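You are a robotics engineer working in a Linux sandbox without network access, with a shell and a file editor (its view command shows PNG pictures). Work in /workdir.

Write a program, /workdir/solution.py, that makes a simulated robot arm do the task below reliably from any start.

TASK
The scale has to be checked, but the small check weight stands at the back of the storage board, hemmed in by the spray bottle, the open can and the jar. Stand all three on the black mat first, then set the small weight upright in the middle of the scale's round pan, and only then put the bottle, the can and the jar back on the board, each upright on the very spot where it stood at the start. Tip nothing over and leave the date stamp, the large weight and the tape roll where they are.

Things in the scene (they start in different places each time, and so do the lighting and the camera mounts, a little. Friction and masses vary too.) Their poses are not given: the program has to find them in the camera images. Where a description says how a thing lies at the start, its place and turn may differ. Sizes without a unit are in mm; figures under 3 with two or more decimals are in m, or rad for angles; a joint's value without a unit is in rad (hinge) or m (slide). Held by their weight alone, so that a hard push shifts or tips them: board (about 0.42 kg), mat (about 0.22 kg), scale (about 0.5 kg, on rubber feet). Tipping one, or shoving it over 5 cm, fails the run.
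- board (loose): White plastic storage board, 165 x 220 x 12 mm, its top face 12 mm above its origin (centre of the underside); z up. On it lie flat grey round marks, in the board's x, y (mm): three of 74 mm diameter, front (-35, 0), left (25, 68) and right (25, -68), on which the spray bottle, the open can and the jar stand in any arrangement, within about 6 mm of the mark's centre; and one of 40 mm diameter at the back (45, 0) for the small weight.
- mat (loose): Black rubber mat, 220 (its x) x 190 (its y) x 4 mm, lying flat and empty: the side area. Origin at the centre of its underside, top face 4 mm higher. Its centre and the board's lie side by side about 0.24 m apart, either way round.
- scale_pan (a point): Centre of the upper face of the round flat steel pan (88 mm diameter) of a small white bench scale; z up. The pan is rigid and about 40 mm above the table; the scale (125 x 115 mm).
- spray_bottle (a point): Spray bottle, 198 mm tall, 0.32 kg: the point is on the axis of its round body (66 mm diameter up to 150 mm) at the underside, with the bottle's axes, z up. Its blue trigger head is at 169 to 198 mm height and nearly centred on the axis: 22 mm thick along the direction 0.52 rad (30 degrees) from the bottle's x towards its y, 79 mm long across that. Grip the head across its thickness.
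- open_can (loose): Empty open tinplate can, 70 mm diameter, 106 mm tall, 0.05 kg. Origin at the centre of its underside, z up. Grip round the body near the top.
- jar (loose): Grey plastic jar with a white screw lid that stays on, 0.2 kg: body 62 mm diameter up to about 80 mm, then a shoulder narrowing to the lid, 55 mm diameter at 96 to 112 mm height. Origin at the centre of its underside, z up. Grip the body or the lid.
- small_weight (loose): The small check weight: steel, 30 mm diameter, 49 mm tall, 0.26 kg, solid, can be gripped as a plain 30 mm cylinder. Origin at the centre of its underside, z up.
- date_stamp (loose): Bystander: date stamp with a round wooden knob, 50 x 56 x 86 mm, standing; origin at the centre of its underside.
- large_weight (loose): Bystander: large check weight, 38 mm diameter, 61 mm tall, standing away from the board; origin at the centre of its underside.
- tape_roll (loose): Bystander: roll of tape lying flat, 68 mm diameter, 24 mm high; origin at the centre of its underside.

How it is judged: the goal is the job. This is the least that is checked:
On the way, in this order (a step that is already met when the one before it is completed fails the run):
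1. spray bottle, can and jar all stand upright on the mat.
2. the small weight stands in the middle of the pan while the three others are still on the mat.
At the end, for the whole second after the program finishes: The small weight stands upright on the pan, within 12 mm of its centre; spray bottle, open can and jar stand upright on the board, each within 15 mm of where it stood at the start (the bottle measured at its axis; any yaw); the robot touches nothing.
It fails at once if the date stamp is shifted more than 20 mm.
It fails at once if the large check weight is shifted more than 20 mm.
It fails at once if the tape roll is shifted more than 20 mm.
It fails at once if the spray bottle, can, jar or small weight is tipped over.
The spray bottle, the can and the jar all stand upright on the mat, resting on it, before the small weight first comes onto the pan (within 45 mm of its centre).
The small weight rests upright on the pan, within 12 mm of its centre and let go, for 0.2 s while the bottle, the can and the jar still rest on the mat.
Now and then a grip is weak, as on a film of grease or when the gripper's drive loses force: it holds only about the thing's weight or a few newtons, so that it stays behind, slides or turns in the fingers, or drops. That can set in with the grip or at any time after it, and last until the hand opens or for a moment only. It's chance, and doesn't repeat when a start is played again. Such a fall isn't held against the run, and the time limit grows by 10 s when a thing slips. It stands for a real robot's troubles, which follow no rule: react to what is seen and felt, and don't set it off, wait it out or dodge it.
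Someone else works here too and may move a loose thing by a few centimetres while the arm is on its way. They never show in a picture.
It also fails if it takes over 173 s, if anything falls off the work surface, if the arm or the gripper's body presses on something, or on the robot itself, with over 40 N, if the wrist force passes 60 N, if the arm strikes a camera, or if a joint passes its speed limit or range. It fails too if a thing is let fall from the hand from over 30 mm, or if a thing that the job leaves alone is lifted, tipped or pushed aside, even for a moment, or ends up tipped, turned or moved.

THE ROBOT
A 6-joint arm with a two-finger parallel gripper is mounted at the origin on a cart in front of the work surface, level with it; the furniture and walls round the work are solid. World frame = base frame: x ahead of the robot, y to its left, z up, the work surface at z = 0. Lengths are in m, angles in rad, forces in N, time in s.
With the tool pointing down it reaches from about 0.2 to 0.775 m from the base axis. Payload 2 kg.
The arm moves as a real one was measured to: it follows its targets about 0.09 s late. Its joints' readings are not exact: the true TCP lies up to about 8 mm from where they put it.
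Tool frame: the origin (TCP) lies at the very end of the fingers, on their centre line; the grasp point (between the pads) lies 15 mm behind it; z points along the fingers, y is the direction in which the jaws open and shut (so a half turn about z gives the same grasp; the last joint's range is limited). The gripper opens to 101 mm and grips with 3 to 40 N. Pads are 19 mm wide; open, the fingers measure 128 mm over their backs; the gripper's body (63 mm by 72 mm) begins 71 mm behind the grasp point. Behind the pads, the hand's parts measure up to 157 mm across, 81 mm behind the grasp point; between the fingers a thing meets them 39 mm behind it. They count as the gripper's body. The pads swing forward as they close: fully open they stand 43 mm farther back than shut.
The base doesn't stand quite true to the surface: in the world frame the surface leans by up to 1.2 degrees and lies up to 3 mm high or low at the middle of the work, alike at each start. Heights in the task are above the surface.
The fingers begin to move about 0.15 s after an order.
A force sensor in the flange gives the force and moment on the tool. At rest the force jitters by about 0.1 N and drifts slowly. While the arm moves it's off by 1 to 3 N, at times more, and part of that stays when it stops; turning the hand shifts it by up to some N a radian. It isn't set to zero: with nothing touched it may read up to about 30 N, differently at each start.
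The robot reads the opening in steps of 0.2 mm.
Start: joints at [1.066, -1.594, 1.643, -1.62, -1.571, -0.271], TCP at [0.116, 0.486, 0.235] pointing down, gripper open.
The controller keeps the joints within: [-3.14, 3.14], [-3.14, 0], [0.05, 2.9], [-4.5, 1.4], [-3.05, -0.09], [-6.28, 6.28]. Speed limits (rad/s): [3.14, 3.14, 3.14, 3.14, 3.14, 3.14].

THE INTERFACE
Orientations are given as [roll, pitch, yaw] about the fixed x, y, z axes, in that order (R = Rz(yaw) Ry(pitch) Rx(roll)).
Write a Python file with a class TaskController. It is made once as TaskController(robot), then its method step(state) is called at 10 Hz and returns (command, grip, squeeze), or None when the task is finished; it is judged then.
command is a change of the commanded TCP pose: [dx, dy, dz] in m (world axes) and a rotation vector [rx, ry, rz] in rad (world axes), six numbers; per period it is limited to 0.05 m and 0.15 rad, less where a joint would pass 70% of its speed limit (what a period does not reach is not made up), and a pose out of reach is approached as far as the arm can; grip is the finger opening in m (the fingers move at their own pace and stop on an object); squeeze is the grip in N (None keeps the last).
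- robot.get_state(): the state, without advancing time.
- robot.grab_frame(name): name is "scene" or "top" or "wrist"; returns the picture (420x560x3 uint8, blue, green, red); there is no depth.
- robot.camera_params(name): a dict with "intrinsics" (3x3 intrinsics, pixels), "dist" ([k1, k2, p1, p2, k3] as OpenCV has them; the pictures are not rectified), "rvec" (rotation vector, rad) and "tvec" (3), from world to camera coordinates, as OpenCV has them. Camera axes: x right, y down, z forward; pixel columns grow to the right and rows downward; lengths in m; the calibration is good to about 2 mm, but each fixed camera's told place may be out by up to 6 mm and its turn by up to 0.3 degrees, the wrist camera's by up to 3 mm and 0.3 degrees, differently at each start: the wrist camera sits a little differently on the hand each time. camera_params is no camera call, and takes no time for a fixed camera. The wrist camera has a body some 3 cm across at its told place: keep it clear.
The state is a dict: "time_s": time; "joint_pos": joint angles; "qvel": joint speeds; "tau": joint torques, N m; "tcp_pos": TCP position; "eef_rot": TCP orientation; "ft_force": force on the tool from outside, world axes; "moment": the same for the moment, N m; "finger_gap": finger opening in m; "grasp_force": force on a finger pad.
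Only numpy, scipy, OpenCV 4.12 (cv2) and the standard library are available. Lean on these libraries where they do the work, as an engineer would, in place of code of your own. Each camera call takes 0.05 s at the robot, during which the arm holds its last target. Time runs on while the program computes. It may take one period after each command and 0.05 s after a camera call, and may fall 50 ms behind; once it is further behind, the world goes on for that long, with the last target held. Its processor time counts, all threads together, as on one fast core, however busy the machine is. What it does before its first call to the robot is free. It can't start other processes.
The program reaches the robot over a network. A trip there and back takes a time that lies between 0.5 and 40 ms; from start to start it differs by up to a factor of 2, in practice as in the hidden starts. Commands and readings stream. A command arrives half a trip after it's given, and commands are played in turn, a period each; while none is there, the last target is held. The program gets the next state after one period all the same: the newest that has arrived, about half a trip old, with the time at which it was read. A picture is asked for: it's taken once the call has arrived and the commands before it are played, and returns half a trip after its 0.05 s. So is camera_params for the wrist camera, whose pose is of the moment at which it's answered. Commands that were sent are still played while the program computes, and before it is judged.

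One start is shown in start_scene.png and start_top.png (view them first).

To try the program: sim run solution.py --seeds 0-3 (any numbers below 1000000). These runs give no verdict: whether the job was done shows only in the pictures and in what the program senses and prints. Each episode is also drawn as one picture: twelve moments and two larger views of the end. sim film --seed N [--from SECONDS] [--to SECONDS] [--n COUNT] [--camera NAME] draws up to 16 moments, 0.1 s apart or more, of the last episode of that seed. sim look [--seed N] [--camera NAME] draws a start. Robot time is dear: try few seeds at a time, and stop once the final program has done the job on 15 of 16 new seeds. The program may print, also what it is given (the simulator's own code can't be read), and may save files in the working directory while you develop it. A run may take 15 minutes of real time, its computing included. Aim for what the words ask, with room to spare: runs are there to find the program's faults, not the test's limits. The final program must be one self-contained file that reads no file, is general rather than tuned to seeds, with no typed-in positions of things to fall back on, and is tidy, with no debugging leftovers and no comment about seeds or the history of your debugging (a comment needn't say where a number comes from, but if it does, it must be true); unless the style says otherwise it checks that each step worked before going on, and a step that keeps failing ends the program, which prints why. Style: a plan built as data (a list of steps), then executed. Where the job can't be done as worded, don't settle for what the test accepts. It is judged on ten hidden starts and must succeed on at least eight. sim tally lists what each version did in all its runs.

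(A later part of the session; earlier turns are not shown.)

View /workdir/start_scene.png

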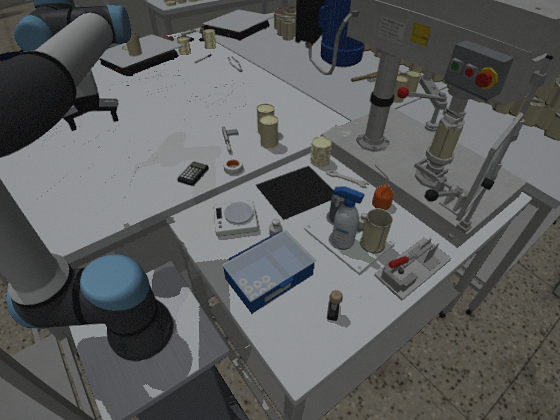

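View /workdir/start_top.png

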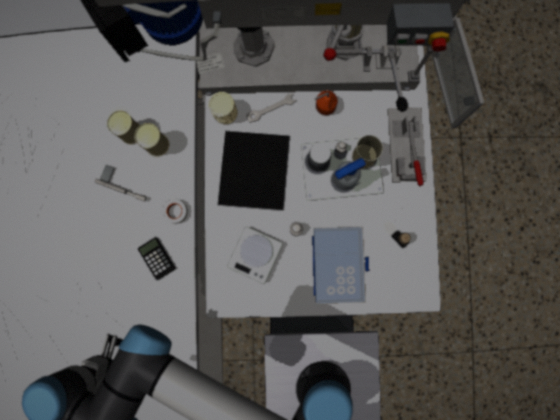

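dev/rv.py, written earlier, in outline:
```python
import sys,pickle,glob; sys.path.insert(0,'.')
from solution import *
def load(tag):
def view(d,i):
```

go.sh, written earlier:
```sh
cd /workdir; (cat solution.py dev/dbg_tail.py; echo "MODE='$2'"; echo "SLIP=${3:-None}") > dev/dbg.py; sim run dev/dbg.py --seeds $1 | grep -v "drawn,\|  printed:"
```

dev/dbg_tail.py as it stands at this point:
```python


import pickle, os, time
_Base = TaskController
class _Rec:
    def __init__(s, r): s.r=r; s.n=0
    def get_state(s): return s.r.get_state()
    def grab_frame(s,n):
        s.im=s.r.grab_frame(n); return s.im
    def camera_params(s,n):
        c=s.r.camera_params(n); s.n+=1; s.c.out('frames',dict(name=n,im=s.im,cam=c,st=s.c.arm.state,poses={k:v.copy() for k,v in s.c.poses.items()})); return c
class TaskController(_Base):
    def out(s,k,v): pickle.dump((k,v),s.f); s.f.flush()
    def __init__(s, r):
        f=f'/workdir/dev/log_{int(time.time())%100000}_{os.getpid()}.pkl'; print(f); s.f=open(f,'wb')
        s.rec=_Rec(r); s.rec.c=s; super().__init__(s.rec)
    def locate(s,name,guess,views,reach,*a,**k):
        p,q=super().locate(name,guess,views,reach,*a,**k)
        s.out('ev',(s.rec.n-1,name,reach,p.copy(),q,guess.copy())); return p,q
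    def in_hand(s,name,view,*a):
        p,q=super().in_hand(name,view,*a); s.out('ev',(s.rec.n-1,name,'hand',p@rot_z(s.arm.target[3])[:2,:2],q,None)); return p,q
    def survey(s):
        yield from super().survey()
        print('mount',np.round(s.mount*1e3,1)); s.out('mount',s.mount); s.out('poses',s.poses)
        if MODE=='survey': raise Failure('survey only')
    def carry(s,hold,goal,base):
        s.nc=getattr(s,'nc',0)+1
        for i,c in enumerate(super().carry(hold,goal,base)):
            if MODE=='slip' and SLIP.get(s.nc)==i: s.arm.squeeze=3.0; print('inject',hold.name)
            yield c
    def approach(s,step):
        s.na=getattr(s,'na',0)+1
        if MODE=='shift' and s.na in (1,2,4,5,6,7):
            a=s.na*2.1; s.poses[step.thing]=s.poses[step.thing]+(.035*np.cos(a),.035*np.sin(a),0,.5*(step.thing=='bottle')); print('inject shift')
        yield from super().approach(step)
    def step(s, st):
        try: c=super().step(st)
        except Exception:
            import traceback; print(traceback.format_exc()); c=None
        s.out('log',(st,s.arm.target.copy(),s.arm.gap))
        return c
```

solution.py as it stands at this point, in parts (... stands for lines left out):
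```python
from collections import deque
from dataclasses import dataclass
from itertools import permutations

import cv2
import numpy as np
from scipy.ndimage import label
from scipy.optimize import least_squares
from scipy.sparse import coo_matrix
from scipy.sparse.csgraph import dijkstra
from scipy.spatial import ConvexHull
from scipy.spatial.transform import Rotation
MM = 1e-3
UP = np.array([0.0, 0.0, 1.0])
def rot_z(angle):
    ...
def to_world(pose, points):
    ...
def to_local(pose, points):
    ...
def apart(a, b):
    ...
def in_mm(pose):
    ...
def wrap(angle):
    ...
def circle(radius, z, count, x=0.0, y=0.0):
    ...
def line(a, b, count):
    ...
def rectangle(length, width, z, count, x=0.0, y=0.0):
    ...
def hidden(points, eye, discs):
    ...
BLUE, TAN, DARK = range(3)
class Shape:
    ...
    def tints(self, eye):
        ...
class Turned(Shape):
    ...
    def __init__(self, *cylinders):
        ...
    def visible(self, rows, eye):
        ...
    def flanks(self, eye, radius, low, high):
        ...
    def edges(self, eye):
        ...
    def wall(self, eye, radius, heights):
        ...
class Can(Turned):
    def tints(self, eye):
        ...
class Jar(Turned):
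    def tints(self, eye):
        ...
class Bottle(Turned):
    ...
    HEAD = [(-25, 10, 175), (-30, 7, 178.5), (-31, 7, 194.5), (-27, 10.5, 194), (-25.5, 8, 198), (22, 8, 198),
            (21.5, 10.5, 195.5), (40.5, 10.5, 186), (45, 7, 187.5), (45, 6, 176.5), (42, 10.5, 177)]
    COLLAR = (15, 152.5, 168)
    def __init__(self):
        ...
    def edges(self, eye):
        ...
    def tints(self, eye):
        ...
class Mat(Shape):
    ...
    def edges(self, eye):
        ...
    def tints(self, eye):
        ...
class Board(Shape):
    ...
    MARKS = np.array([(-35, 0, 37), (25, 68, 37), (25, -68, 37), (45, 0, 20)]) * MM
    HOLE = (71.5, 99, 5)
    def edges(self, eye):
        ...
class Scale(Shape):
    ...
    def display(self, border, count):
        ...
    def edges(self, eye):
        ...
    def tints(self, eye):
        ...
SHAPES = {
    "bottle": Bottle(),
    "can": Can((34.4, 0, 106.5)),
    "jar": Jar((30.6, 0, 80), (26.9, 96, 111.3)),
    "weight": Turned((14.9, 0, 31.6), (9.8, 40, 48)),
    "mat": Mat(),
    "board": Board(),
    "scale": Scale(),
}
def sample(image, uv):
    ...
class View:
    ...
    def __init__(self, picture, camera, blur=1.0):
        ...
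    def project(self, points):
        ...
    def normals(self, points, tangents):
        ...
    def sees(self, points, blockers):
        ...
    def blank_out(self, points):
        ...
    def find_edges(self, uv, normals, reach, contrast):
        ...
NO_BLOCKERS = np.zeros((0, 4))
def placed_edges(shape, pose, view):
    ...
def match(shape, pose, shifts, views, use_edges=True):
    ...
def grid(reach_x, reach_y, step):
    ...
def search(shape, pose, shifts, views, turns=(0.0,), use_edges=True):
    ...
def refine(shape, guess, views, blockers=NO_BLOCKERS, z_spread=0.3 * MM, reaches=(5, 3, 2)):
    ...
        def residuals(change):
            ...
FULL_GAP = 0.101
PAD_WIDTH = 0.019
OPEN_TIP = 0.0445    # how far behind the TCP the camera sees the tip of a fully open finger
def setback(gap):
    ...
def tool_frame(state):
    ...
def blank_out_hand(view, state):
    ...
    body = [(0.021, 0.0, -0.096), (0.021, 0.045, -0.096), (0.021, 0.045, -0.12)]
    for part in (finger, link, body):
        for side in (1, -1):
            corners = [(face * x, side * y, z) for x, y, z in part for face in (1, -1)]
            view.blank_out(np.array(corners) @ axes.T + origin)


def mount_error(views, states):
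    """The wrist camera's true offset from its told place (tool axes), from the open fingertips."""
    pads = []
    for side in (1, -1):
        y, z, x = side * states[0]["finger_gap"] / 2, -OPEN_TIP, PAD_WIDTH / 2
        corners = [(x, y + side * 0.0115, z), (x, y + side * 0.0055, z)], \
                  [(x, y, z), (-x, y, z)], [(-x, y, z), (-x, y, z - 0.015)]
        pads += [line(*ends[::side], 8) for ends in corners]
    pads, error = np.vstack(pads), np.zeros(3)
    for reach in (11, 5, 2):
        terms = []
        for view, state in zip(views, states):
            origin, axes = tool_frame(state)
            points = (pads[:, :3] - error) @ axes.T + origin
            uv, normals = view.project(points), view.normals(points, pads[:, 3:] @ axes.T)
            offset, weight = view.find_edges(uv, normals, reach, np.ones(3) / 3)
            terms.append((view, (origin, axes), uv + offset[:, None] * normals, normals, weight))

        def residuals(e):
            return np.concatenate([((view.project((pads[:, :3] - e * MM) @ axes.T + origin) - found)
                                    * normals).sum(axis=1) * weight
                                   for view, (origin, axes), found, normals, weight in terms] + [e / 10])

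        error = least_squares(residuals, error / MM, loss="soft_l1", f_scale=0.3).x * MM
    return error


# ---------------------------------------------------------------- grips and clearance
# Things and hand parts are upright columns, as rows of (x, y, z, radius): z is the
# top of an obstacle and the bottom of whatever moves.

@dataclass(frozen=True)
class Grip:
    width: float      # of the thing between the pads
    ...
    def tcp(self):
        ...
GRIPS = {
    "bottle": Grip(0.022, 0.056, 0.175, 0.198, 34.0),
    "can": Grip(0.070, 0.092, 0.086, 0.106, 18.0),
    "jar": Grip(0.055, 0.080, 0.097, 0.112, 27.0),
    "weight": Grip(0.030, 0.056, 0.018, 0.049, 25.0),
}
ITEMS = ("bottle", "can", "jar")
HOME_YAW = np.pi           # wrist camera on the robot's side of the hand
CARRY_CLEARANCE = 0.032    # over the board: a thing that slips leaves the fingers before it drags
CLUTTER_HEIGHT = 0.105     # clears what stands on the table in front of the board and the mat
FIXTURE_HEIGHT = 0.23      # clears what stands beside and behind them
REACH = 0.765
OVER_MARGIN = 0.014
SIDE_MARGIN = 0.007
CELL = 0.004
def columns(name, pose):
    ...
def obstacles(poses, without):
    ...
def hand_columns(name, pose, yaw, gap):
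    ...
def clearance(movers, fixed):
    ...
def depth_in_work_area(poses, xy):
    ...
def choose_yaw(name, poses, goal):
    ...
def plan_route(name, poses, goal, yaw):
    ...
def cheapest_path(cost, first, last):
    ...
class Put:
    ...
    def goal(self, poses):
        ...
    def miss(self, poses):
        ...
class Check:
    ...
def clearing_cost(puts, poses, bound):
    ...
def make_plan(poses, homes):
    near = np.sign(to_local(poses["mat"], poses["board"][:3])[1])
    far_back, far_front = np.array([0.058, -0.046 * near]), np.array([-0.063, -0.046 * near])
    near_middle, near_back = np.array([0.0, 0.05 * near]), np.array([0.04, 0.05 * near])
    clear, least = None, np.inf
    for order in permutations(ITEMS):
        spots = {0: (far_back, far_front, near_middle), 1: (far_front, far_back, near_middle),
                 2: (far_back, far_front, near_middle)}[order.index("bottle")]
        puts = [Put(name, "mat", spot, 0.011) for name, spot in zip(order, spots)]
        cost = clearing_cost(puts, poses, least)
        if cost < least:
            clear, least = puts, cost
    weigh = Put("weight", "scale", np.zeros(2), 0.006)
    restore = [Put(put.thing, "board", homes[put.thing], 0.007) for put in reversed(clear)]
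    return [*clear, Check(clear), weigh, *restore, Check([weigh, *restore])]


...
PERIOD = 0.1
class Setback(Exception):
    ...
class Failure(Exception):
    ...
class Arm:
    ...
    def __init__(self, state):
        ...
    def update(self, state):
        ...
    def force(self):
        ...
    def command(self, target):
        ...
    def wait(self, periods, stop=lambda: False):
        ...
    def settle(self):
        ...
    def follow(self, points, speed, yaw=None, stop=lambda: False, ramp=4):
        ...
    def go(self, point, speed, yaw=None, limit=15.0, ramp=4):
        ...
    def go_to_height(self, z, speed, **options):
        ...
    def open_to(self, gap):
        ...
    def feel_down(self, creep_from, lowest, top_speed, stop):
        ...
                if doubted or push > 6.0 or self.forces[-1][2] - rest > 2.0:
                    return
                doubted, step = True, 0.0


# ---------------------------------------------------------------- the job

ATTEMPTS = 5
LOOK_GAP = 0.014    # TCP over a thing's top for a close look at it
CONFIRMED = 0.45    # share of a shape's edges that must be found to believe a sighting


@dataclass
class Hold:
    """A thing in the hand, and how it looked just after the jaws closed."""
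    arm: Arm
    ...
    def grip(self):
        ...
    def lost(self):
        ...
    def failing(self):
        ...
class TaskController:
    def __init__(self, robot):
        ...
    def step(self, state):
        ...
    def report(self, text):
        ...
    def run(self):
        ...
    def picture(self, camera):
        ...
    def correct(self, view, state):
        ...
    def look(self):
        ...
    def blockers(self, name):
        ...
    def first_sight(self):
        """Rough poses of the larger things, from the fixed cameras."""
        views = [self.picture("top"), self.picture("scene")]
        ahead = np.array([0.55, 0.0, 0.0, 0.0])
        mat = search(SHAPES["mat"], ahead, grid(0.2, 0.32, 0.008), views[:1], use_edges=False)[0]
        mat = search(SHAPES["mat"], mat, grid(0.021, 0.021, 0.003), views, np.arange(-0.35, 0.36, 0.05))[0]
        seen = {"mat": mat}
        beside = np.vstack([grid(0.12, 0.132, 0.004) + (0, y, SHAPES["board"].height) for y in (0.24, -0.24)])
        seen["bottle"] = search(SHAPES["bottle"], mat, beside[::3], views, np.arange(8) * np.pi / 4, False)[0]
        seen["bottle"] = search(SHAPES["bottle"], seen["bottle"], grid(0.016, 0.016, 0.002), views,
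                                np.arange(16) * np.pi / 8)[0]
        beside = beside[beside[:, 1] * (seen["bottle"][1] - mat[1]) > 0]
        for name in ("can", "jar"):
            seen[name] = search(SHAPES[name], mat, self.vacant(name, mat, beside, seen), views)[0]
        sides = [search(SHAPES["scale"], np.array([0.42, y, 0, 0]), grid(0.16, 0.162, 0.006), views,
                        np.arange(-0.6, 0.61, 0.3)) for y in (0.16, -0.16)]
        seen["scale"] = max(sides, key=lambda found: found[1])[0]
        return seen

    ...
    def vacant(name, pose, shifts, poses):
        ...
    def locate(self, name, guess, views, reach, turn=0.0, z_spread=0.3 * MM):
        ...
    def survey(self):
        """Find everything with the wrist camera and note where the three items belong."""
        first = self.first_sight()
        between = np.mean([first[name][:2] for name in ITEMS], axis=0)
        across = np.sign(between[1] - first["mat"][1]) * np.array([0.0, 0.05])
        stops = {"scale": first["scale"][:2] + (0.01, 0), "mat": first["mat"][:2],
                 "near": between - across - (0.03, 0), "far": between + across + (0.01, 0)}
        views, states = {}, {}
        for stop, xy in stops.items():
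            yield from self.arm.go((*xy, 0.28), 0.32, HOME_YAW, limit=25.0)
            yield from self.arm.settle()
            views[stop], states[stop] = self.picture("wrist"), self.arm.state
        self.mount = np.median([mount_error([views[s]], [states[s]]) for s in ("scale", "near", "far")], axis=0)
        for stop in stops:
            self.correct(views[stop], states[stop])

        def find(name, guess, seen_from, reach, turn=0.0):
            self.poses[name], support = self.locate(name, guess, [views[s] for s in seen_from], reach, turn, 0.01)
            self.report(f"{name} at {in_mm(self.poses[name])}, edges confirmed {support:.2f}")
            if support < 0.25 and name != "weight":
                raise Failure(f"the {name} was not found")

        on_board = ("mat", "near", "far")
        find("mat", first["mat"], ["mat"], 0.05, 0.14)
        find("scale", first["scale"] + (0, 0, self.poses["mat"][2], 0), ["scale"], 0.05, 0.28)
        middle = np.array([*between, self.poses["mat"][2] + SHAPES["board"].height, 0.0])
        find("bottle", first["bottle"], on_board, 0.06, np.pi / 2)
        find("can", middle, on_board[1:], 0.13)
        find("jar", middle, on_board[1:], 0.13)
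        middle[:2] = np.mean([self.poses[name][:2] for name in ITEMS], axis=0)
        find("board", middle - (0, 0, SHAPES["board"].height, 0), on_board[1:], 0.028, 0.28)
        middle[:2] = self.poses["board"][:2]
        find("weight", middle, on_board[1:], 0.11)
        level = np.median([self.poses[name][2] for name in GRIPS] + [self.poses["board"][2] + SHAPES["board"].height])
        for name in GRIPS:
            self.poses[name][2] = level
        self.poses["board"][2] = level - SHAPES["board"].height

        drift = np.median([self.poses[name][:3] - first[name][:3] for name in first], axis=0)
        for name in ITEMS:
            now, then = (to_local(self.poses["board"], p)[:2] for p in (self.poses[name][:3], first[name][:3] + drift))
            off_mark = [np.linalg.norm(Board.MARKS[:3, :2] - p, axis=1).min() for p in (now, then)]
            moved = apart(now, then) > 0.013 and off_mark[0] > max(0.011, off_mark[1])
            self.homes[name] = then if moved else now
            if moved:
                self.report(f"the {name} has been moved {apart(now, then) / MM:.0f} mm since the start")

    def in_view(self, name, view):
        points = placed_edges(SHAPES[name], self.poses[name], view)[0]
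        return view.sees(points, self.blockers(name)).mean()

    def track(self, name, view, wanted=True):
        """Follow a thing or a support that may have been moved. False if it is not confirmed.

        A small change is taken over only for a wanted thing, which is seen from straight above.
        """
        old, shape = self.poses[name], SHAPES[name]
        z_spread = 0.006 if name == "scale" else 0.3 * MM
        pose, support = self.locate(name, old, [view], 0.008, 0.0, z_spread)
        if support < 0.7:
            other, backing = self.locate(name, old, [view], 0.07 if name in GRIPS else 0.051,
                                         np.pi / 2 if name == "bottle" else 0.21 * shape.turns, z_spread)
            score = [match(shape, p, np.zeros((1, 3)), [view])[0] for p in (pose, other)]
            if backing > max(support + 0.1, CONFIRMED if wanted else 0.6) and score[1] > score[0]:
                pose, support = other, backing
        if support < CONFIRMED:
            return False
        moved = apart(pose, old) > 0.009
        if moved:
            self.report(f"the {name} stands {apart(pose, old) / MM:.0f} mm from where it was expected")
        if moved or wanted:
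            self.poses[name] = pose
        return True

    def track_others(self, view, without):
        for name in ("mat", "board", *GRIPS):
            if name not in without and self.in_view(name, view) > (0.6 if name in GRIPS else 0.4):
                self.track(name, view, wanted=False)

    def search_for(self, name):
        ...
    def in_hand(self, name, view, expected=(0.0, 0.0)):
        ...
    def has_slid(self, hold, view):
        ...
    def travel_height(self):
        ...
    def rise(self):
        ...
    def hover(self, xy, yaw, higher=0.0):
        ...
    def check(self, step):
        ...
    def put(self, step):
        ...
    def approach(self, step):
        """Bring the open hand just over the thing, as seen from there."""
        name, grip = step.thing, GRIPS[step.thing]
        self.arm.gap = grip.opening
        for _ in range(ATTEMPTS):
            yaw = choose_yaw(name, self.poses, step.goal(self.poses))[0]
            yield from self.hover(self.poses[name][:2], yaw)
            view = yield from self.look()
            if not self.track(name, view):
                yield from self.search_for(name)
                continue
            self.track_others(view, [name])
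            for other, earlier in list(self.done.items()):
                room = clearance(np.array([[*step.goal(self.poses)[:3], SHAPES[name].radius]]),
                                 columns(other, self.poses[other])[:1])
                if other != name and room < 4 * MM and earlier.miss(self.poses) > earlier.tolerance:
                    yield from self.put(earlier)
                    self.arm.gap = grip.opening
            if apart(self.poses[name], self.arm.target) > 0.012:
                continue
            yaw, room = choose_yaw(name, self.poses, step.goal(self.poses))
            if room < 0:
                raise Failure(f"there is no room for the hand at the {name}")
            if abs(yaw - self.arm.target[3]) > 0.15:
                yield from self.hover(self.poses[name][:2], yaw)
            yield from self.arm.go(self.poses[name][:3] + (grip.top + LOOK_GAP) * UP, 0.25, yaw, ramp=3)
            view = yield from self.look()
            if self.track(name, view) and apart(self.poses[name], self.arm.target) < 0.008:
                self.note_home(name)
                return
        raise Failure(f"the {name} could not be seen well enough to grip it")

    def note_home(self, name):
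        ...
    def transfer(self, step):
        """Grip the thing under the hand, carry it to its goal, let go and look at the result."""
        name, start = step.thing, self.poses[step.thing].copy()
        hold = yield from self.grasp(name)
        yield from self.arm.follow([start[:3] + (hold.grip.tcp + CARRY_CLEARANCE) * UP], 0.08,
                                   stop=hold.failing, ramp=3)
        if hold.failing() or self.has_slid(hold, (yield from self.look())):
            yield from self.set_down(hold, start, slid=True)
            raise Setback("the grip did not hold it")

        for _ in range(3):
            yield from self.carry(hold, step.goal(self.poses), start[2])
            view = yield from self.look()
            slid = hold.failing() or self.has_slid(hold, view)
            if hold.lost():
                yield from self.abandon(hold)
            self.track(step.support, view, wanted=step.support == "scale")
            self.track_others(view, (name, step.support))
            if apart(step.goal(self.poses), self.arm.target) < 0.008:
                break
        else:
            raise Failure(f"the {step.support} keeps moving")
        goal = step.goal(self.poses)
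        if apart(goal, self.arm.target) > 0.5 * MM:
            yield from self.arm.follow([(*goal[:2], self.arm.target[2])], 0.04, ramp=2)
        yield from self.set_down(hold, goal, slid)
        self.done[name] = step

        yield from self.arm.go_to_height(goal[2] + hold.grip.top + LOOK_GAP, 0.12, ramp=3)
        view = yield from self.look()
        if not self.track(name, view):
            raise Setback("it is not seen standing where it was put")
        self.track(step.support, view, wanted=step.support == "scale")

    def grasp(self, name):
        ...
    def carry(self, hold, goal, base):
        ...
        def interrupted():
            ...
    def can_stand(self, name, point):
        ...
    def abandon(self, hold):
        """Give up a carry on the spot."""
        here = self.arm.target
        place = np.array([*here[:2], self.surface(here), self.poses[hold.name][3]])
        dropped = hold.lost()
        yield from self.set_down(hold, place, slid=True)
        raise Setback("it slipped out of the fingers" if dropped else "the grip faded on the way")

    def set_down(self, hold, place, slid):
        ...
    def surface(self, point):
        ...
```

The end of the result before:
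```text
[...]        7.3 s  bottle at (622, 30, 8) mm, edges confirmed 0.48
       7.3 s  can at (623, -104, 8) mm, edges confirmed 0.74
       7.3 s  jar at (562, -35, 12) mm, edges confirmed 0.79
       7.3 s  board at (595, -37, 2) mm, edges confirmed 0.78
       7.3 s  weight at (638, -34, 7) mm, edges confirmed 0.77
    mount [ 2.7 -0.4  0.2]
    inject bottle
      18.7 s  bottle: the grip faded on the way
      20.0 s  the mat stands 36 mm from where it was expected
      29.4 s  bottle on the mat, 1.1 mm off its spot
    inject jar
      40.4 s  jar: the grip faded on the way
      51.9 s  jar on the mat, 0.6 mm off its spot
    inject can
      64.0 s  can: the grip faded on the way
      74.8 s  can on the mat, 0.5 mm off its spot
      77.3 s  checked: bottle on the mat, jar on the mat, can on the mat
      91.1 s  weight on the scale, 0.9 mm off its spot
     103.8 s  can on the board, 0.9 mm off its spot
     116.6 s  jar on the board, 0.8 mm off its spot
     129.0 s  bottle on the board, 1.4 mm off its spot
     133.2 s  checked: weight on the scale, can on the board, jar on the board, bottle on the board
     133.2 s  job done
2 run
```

```bash
cd /workdir; python3 - <<'E'
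s=open('solution.py').read()
def R(a,b):
    global s
    assert s.count(a)==1,(a,s.count(a)); s=s.replace(a,b)
def B(a,b,new):
    global s
    i=s.index(a);j=s.index(b,i) if b else len(s); s=s[:i]+new+s[j:]
R('''        between = np.mean([first[name][:2] for name in ITEMS], axis=0)
        across = np.sign(between[1] - first["mat"][1]) * np.array([0.0, 0.05])
''','''        across = np.array([0.0, np.sign(first["bottle"][1] - first["mat"][1])])
        between = first["mat"][:2] + SIDE_BY_SIDE * across
''')
R('"near": between - across - (0.03, 0), "far": between + across + (0.01, 0)}','"near": between - 0.05 * across - (0.02, 0), "far": between + 0.05 * across + (0.02, 0)}')
R('''        beside = np.vstack([grid(0.12, 0.132, 0.004) + (0, y, SHAPES["board"].height) for y in (0.24, -0.24)])''','''        beside = np.vstack([grid(0.12, 0.132, 0.004) + (0, side * SIDE_BY_SIDE, SHAPES["board"].height)
                            for side in (1, -1)])''')
R('ATTEMPTS = 5\n','ATTEMPTS = 5\nSIDE_BY_SIDE = 0.24  # between the centres of the mat and the board\n')
R('moved = apart(now, then) > 0.013 and off_mark[0] > max(0.011, off_mark[1])','moved = 0.013 < apart(now, then) < 0.07 and off_mark[1] < 0.012 < off_mark[0]')
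R('0.07 if name in GRIPS else 0.051,','0.07 if name in GRIPS else 0.06,')
R('["mat"], 0.05, 0.14)','["mat"], 0.06, 0.21)');R('["scale"], 0.05, 0.28)','["scale"], 0.06, 0.28)')
B('    far_back, far_front =','        puts = [Put(name','''    far_back, far_front, near_middle = np.array([(0.055, -0.046), (-0.064, -0.046), (-0.004, 0.05)]) * (1, near)
    clear, least = None, np.inf
    for order in permutations(ITEMS):
        # The far spots fill first, and the tall bottle keeps off the front, where the weight passes.
        spots = (far_front, far_back, near_middle) if order[1] == "bottle" else (far_back, far_front, near_middle)
''')
open('solution.py','w').write(s)
s=open('dev/dbg_tail.py').read()
s=s.replace("            yield c\n","""            if MODE=='drop' and SLIP.get(s.nc)==i: s.arm.gap=hold.grip.opening; print('inject drop',hold.name,s.arm.target)
            if MODE=='drop' and SLIP.get(s.nc)==i-3: hold.lost=lambda:True
            yield c
""").replace("        s.rec=_Rec","        if MODE=='drop': globals()['CARRY_CLEARANCE']=0.016\n        s.rec=_Rec")
open('dev/dbg_tail.py','w').write(s)
E
bash dev/go.sh 303,304 drop "{1:7,3:13,5:3,8:15}" | grep -v "s  [a-z]* at"
```

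```text
seed 303: ran (113.21 s, 2.49 s of it while the program computed)
  peaks (forces smoothed over 0.04 s; joint_speed as a share of its limit): {'wrist_N': 14.31, 'joint_speed': 0.62}
    /workdir/dev/log_16974_3463.pkl
    mount [-1.2 -1.7 -0.1]
    inject drop jar [0.62860628 0.11203992 0.11346769 3.24150005]
      16.3 s  jar: the grip faded on the way
      23.2 s  the mat stands 10 mm from where it was expected
      27.4 s  jar on the mat, 0.8 mm off its spot
      36.1 s  the mat stands 11 mm from where it was expected
      40.3 s  can on the mat, 0.8 mm off its spot
      52.2 s  bottle on the mat, 3.4 mm off its spot
      54.2 s  checked: jar on the mat, can on the mat, bottle on the mat
      67.7 s  weight on the scale, 0.3 mm off its spot
    inject drop bottle [ 0.62312108 -0.02106525  0.19890744  2.11450788]
      76.1 s  bottle: the grip faded on the way
      77.3 s  the bottle stands 12 mm from where it was expected
      84.5 s  bottle on the board, 1.6 mm off its spot
      96.2 s  can on the board, 0.4 mm off its spot
     107.8 s  jar on the board, 0.1 mm off its spot
     111.8 s  checked: weight on the scale, bottle on the board, can on the board, jar on the board
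     111.8 s  job done
seed 304: ran (96.72 s, 2.92 s of it while the program computed)
  peaks (forces smoothed over 0.04 s; joint_speed as a share of its limit): {'wrist_N': 15.72, 'joint_speed': 0.54}
    /workdir/dev/log_16974_3464.pkl
    mount [ 0.6 -0.5 -5.4]
    inject drop can [0.5898993  0.0349979  0.09664799 2.341524  ]
      15.7 s  can: the grip faded on the way
      26.2 s  can on the mat, 2.8 mm off its spot
    inject drop bottle [0.63559362 0.0220041  0.19928894 1.91553594]
      34.7 s  bottle: the grip faded on the way
      43.6 s  bottle on the mat, 0.7 mm off its spot
    inject drop jar [0.58528899 0.24280886 0.11370348 1.94145598]
      50.8 s  jar: the grip faded on the way
      52.3 s  the jar stands 10 mm from where it was expected
      61.4 s  jar on the mat, 0.4 mm off its spot
      63.9 s  checked: can on the mat, bottle on the mat, jar on the mat
      76.3 s  weight on the scale, 1.4 mm off its spot
    inject drop jar [0.6215075  0.2077398  0.11370348 2.04151194]
      85.0 s  jar: the grip faded on the way
      88.2 s  the jar stands 76 mm from where it was expected
      89.3 s  the jar stands 70 mm from where it was expected
      90.4 s  the jar stands 19 mm from where it was expected
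      95.2 s  giving up: the jar could not be seen well enough to grip it
2 run
```

```bash
cd /workdir; python3 dev/rv.py 16974_3464 ei 82 96; cp dev/m.png dev/m1.png; python3 dev/rv.py 16974_3463 e 0 55 | grep mat; python3 dev/rv.py 16974_3463 i 17 40; cat > dev/z7.py <<'E'
import sys,os; sys.path.insert(0,'dev')
from rv import *
for f in sorted(glob.glob('dev/log_*')):
    d=load(f[8:-4]);F=d['frames'][2:6]
    print(f[8:18],*[mount_error([View(x['im'],x['cam'])],[x['st']])*1e3 for x in F],F[0]['st']['finger_gap'])
E
python3 dev/z7.py
```

View /workdir/dev/m1.png

```text
46 82.7 jar hand [-0.2  1.7] 0.76
47 88.2 jar 0.008 [-6.9  4.8 -0.   0. ] 0.36
47 88.2 jar 0.07 [-53.7 -54.   -0.    0. ] 0.70
47 88.2 board 0.008 [ 1.4 -2.   0.   0.7] 0.82
48 89.3 jar 0.008 [-10.1  -7.7  -0.    0. ] 0.30
48 89.3 jar 0.07 [ 31.1 -63.3  -0.    0. ] 0.53
48 89.3 board 0.008 [ 2.  -2.3 -0.   0.2] 0.77
49 90.4 jar 0.008 [ 7.7 -7.6 -0.   0. ] 0.09
49 90.4 jar 0.07 [  9.2 -16.5  -0.    0. ] 0.62
49 90.4 mat 0.008 [-2.  -2.2  0.   0. ] 1.00
49 90.4 board 0.008 [ 3.  -1.3  0.   0.2] 0.80
49 90.4 weight 0.008 [3.1 2.1 0.  0. ] 0.73
50 91.3 jar 0.008 [ 2.8 -4.3 -0.   0. ] 0.60
50 91.3 jar 0.07 [ 2.8 -4.3 -0.   0. ] 0.60
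50 91.3 mat 0.008 [-1.6 -2.1 -0.  -0. ] 1.00
50 91.3 board 0.008 [ 3.3 -0.9  0.   0.1] 0.82
51 92.5 jar 0.008 [-8.5 -3.4  0.   0. ] 0.21
51 92.5 jar 0.07 [-59.4 -40.3   0.    0. ] 0.15
52 94.0 jar 0.008 [ 0.8 -1.1 -0.   0. ] 0.61
52 94.0 jar 0.07 [ 0.8 -1.1 -0.   0. ] 0.61
52 94.0 mat 0.008 [-1.5 -2.  -0.   0. ] 1.00
52 94.0 board 0.008 [ 3.4 -0.8  0.   0.3] 0.78
53 95.2 jar 0.008 [-6.5 -5.8 -0.   0. ] 0.19
53 95.2 jar 0.07 [-59.9 -39.7   0.    0. ] 0.14
5 8.7 mat 0.06 [-9.7 12.7 -6.6 -1.3] 1.00
6 11.1 mat 0.008 [ 3.6  2.2 -0.   0. ] 1.00
10 17.8 mat 0.008 [1.1 0.5 0.  0. ] 0.98
14 23.2 mat 0.008 [-10.1  -2.7   0.1   0.5] 0.65
14 23.2 mat 0.06 [50.8  2.6  0.1  0.5] 0.53
15 24.1 mat 0.008 [ 2.   0.   0.1 -0.1] 0.70
16 27.4 mat 0.008 [ 5.6  0.5  0.1 -0.1] 0.72
21 36.1 mat 0.008 [ 2.3 -0.2  0.  -0.5] 0.53
21 36.1 mat 0.06 [10.9  0.5 -0.  -0.5] 1.00
22 36.9 mat 0.008 [-0.1  0.1 -0.  -0. ] 1.00
23 40.3 mat 0.008 [-0.2  0.2 -0.  -0. ] 1.00
28 48.9 mat 0.008 [0.5 2.  0.1 0.3] 1.00
29 52.2 mat 0.008 [0.5 2.1 0.1 0.2] 0.98
30 54.2 mat 0.008 [-0.9  2.   0.   0. ] 0.98
16332_3004 [-2.4  1.4  0.6] [-2.4  1.4  0.9] [-2.3  1.4  0.9] [-2.4  1.4  0.9] 0.100815
16332_3005 [-0.4  0.1 -3.7] [-2.4  1.7 -0.1] [-2.2  1.7 -0.3] [-2.3  1.7 -0.2] 0.100815
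16459_3075 [-0.1 -0.6  0.7] [-0.2 -0.5  0.9] [-0.2 -0.5  0.7] [-0.3 -0.5  0.9] 0.100815
16459_3076 [-0.2 -1.3  0.8] [-0.3 -1.2  1. ] [-0.3 -1.3  0.9] [-0.3 -1.3  1. ] 0.100815
16459_3077 [-2.2  1.4 -0.9] [-2.4  1.5 -0.7] [-2.2  1.5 -0.9] [-2.3  1.5 -0.8] 0.100815
16459_3079 [0.3 0.1 1. ] [0.2 0.2 1.2] [0.3 0.2 1. ] [0.2 0.2 1.2] 0.100815
16473_3107 [-1.2  1.9 -1.6] [-1.2  1.9 -1.6] [-1.2  1.9 -1.7] [-1.2  1.9 -1.5] 0.100815
16474_3110 [ 1.4 -0.8  2.2] [ 1.3 -0.8  2.3] [ 1.4 -0.9  2.1] [ 1.3 -0.9  2.3] 0.100815
16474_3113 [ 1.7 -2.6 -0. ] [ 1.5 -2.7  0.2] [ 1.6 -2.7  0.1] [ 1.6 -2.6  0.2] 0.100815
16475_3121 [ 1.5 -0.9 -0.8] [ 1.5 -0.8 -0.7] [ 1.5 -0.9 -0.8] [ 1.4 -0.8 -0.6] 0.100815
16488_3139 [-2.5  1.2 -1.6] [-2.6  1.2 -1.4] [-2.6  1.3 -1.5] [-2.6  1.2 -1.4] 0.100815
16489_3142 [ 0.5 -1.9 -0.3] [ 0.4 -1.9 -0.1] [ 0.4 -1.9 -0.2] [ 0.4 -1.9 -0.1] 0.100815
16489_3150 [-0.3  0.6  0.9] [-0.4  0.6  1.1] [-0.4  0.7  0.8] [-0.3  0.7  1. ] 0.100815
16490_3153 [ 1.6 -0.2  1.7] [ 1.5 -0.1  1.8] [ 1.5 -0.2  1.6] [ 1.5 -0.2  1.8] 0.100815
16501_3171 [-0.8 -0.2 -2.9] [-0.8 -0.2 -2.7] [-0.8 -0.2 -2.9] [-0.8 -0.2 -2.7] 0.100815
16503_3179 [-1.2  3.4 -0.1] [-1.1  3.4  0. ] [-1.   3.5 -0.3] [-1.2  3.5 -0.1] 0.100815
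16504_3182 [ 1.9 -1.2  0.5] [ 1.8 -1.1  0.7] [ 1.8 -1.1  0.6] [ 1.6 -1.1  0.8] 0.100815
16505_3190 [ 1.1 -1.7  0.6] [ 1.  -1.7  0.6] [ 1.  -1.8  0.5] [ 1.  -1.8  0.6] 0.100815
16653_3380 [ 1.  -1.6  0.4] [ 1.  -1.6  0.6] [ 1.1 -1.7  0.3] [ 0.9 -1.7  0.5] 0.100815
16775_3405 [ 1.4  0.4 -0.8] [ 1.3  0.5 -0.6] [ 1.3  0.4 -0.7] [ 1.2  0.4 -0.5] 0.100815
16775_3406 [ 2.9 -0.4  0.2] [ 2.7 -0.3  0.4] [ 2.7 -0.4  0.2] [ 2.7 -0.4  0.4] 0.100815
16974_3463 [-1.1 -1.6 -0.1] [-1.2 -1.6 -0.1] [-1.2 -1.7 -0.2] [-1.3 -1.7  0. ] 0.100815
16974_3464 [ 1.9 -1.7 -7.9] [-1.9  1.4 -1.3] [ 0.6 -0.5 -5.4] [-1.8  1.5 -1.3] 0.100815
```

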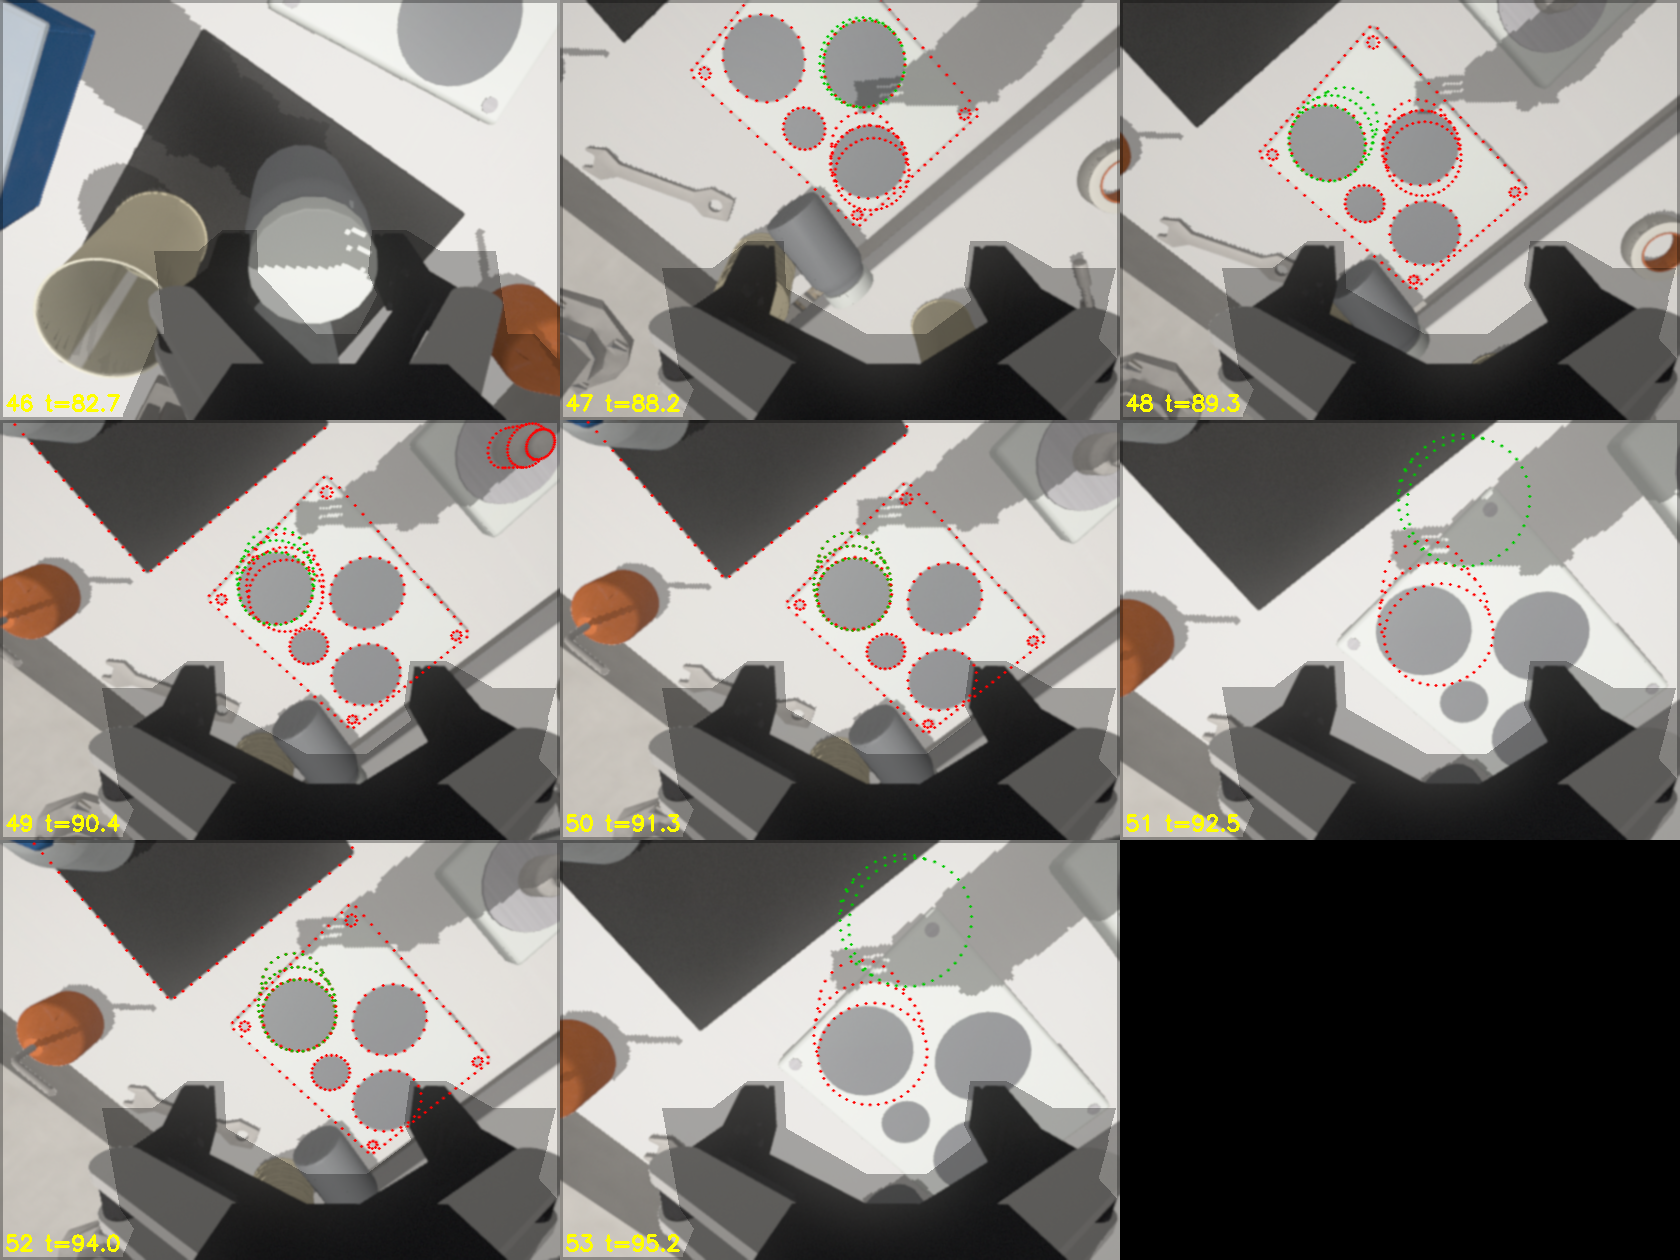

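View /workdir/dev/m.png

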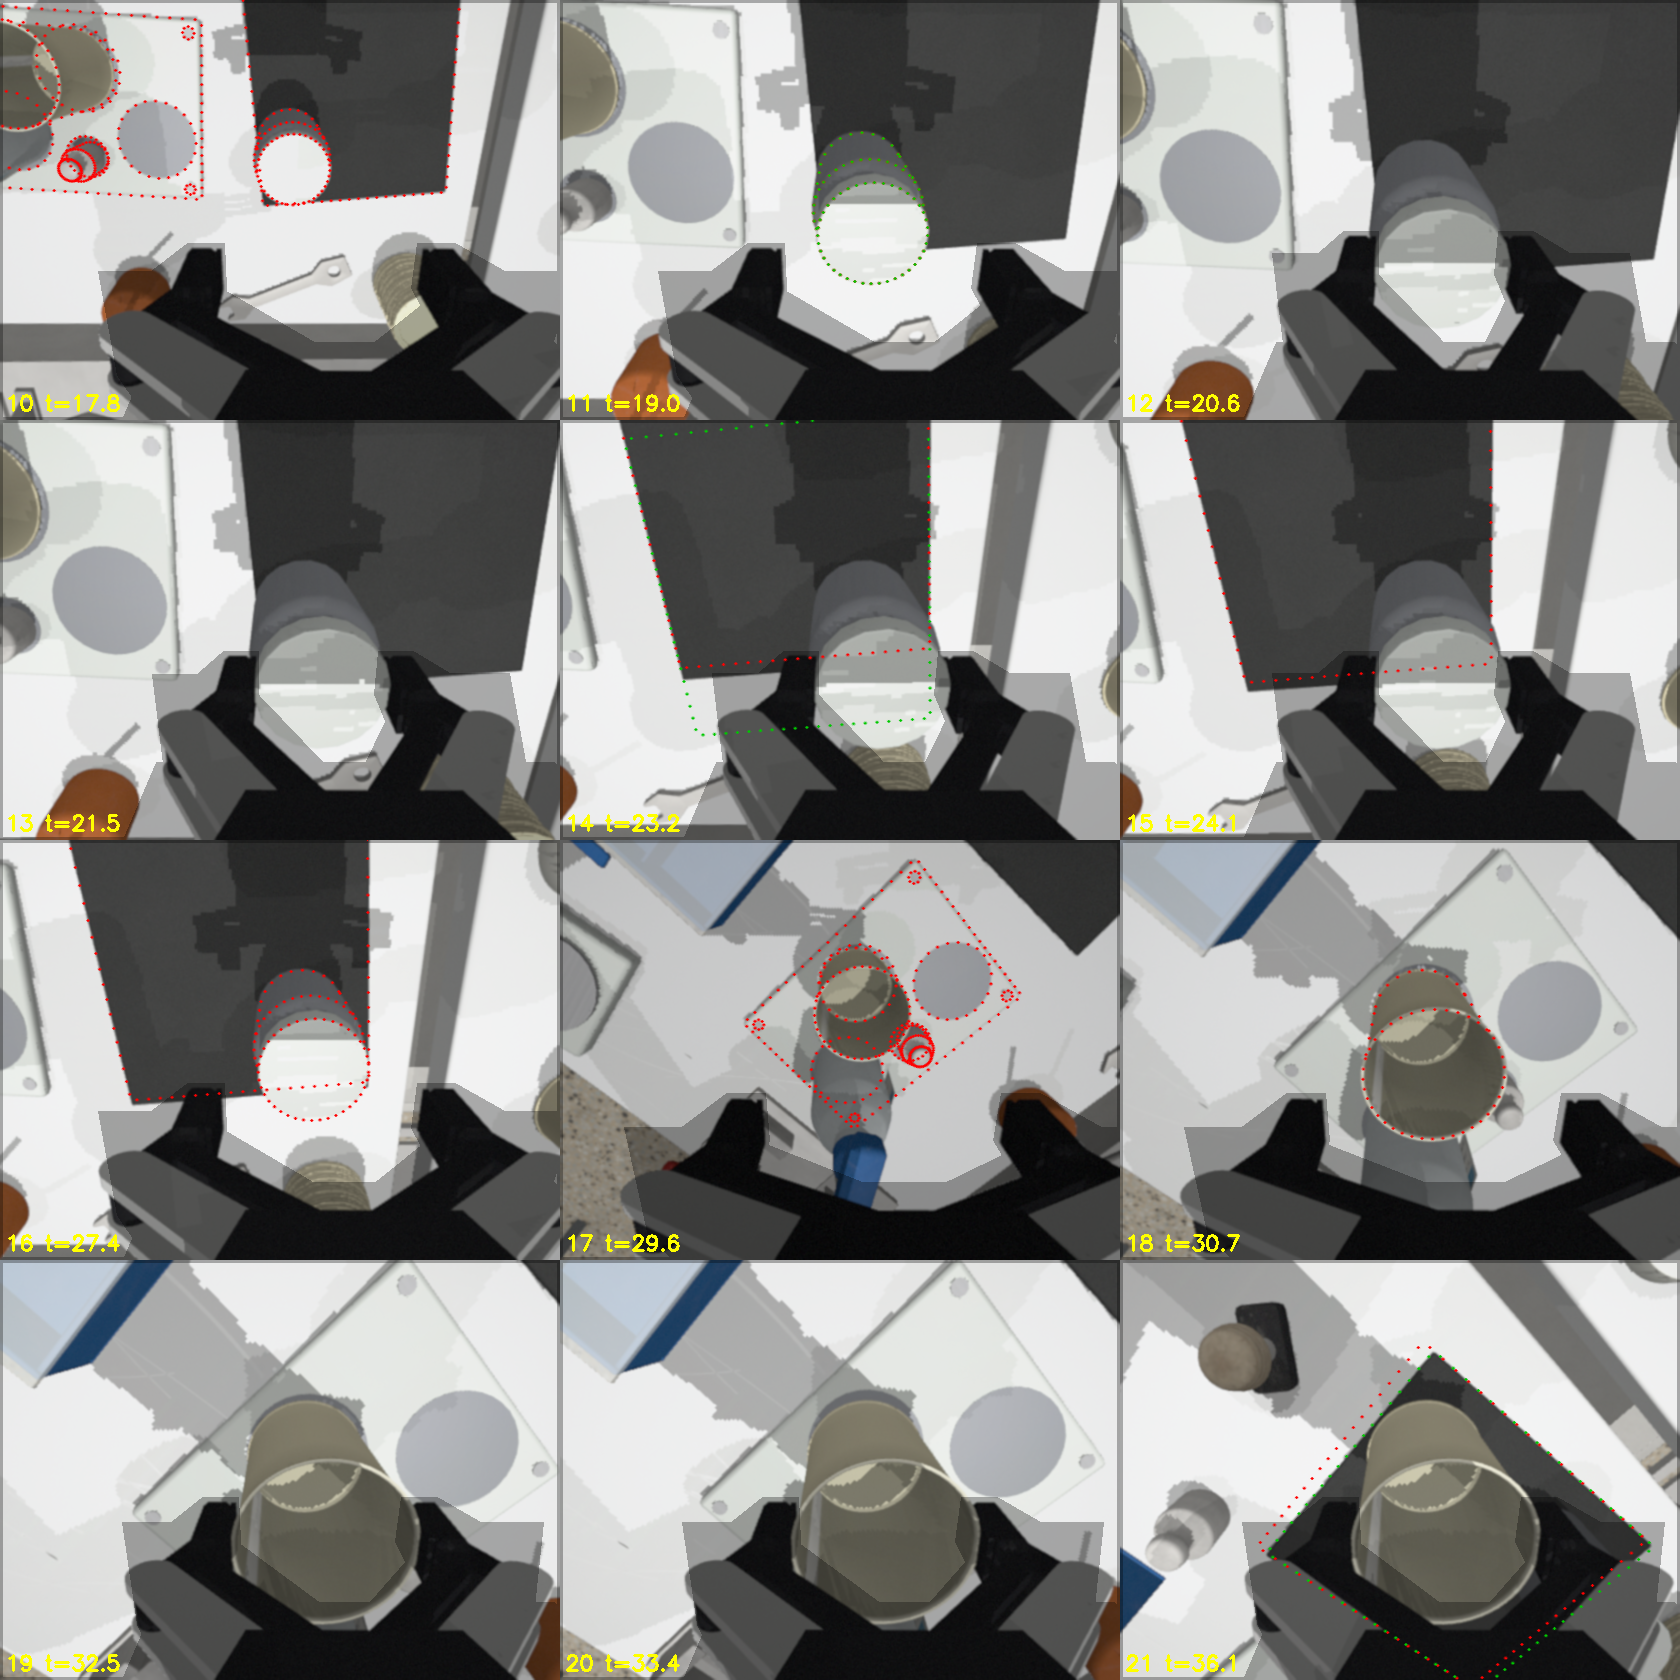

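```bash
cd /workdir; python3 - <<'E'
s=open('solution.py').read()
def R(a,b):
    global s
    assert s.count(a)==1,(a,s.count(a)); s=s.replace(a,b)
def B(a,b,new):
    global s
    i=s.index(a);j=s.index(b,i) if b else len(s); s=s[:i]+new+s[j:]
B('def mount_error','# ---------------------------------------------------------------- grips','''def mount_error(view, state):
    """The wrist camera's true offset from its told place (tool axes), from the open fingertips."""
    origin, axes = tool_frame(state)
    x, z, pads = PAD_WIDTH / 2, -OPEN_TIP, []
    for side in (1, -1):
        y = side * state["finger_gap"] / 2
        outline = ([(x, y + side * 0.0115, z), (x, y + side * 0.0055, z)],
                   [(x, y, z), (-x, y, z)], [(-x, y, z), (-x, y, z - 0.015)])
        pads += [line(*ends[::side], 8) for ends in outline]
    pads, error = np.vstack(pads), np.zeros(3)

    def placed(error_mm):
        return (pads[:, :3] - error_mm * MM) @ axes.T + origin

    for reach in (14, 6, 2):
        uv, normals = view.project(placed(error)), view.normals(placed(error), pads[:, 3:] @ axes.T)
        offset, weight = view.find_edges(uv, normals, reach, np.ones(3) / 3)
        found = uv + offset[:, None] * normals
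        error = least_squares(lambda e: np.r_[((view.project(placed(e)) - found) * normals).sum(axis=1) * weight,
                                              e / 10], error, loss="soft_l1", f_scale=0.3).x
    return np.clip(error, -4, 4) * MM


''')
R('''        self.mount = np.median([mount_error([views[s]], [states[s]]) for s in ("scale", "near", "far")], axis=0)
''','''        # In the brightest of all views only the fingers, which move with the camera, stay dark.
        fingers = copy(views["far"])
        fingers.image = np.max([view.image for view in views.values()], axis=0)
        self.mount = mount_error(fingers, states["far"])
''')
R('from dataclasses','from copy import copy\nfrom dataclasses')
B('    def track(self','    def track_others','''    def sighting(self, name, view):
        """The best fit near a thing's last pose, or further off if that is clearly better."""
        old, shape = self.poses[name], SHAPES[name]
        if name == "mat":
            # Often only two of its sides show: an edge fit leaves the unseen direction alone.
            for reaches in ((8, 4, 2), (80, 60, 30, 10, 4, 2)):
                pose, support = refine(shape, old, [view], self.blockers(name), reaches=reaches)
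                if support > 0.8:
                    return pose, support
            return old, 0.0
        z_spread = 0.006 if name == "scale" else 0.3 * MM
        pose, support = self.locate(name, old, [view], 0.008, 0.0, z_spread)
        if support < 0.7:
            turn = np.pi / 2 if name == "bottle" else 0.21 * shape.turns
            other, backing = self.locate(name, old, [view], 0.065, turn, z_spread)
            scores = [match(shape, p, np.zeros((1, 3)), [view])[0] for p in (pose, other)]
            if backing > max(support + 0.1, 0.55) and scores[1] > scores[0]:
                return other, backing
        return pose, support

    def track(self, name, view, wanted=True):
        """Follow a thing or a support that may have been moved. False if it is not confirmed.

        A small change is taken over only for a wanted thing, which is seen from straight above.
        """
        pose, support = self.sighting(name, view)
        shift = apart(pose, self.poses[name])
        moved = shift > 0.009
        if support < (0.65 if moved and not wanted else CONFIRMED):
            return False
        if moved:
            self.report(f"the {name} stands {shift / MM:.0f} mm from where it was expected")
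        if moved or wanted:
            self.poses[name] = pose
        return True

''')
R('''        self.track(step.support, view, wanted=step.support == "scale")

    def grasp''','''        if step.support == "mat":
            yield from self.rise()
            view = yield from self.look()
        self.track(step.support, view, wanted=step.support == "scale")

    def grasp''')
R('''                self.note_home(name)
                return
''','''                self.note_home(name)
                return
            if not seen:
                yield from self.search_for(name)
''')
R('''            if self.track(name, view) and apart(self.poses[name], self.arm.target) < 0.008:''','''            seen = self.track(name, view)
            if seen and apart(self.poses[name], self.arm.target) < 0.008:''')
R('''        place = np.array([*here[:2], self.surface(here), self.poses[hold.name][3]])
        dropped = hold.lost()
        yield from self.set_down(hold, place, slid=True)
        raise Setback("it slipped out of the fingers" if dropped else "the grip faded on the way")
''','''        place = np.array([*here[:2], self.surface(here), self.poses[hold.name][3]])
        yield from self.set_down(hold, place, slid=True)
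        self.report(f"the grip on the {hold.name} failed on the way")
        yield from self.search_for(hold.name)
        raise Setback("it has to be picked up again")
''')
open('solution.py','w').write(s)
E
cat > dev/z8.py <<'E'
import sys,os; sys.path.insert(0,'dev')
from rv import *
from copy import copy
rng=np.random.default_rng(0);res=[]
for f in sorted(glob.glob('dev/log_*')):
    d=load(f[8:-4]);F=d['frames'][2:6];V=[View(x['im'],x['cam']) for x in F];c=copy(V[3]);c.image=np.max([v.image for v in V],0)
    m=mount_error(c,F[3]['st'])
    if np.abs(m-d['mount']).max()>3e-4: print(f,m*1e3,d['mount']*1e3)
    T=TaskController.__new__(TaskController)
    for e in d['ev']:
        if e[1]=='mat' and e[2]==.008 and e[4]>.6:
            v=view(d,e[0]);T.poses={k:p.copy() for k,p in d['frames'][e[0]]['poses'].items()}
            st=d['frames'][e[0]]['st']
            for n,g in GRIPS.items():
                if st['grasp_force']>5 and abs(st['finger_gap']-g.width)<.003: T.poses[n][:3]=st['tcp_pos']-g.tcp*UP
            p0,s0=T.sighting('mat',v)
            a=rng.uniform(0,6.28);T.poses['mat']=p0+(.035*np.cos(a),.035*np.sin(a),0,rng.normal()*.08)
            p,s=T.sighting('mat',v);res.append((s0,s,*(to_local(p0,p[:3])[:2]*1e3),st['grasp_force']>5))
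r=np.array(res);print(len(r),'unmoved ok',np.mean(r[:,0]>0),'moved accepted',np.mean(r[:,1]>0),'held',np.mean(r[r[:,4]>0,1]>0))
print(r[(r[:,1]>0)&(np.hypot(r[:,2],r[:,3])>3)])
E
OMP_NUM_THREADS=1 python3 dev/z8.py
```

```text
dev/log_16974_3464.pkl [-1.8  1.5 -1.3] [ 0.6 -0.5 -5.4]
97 unmoved ok 1.0 moved accepted 0.9072164948453608 held 0.8333333333333334
[]
```

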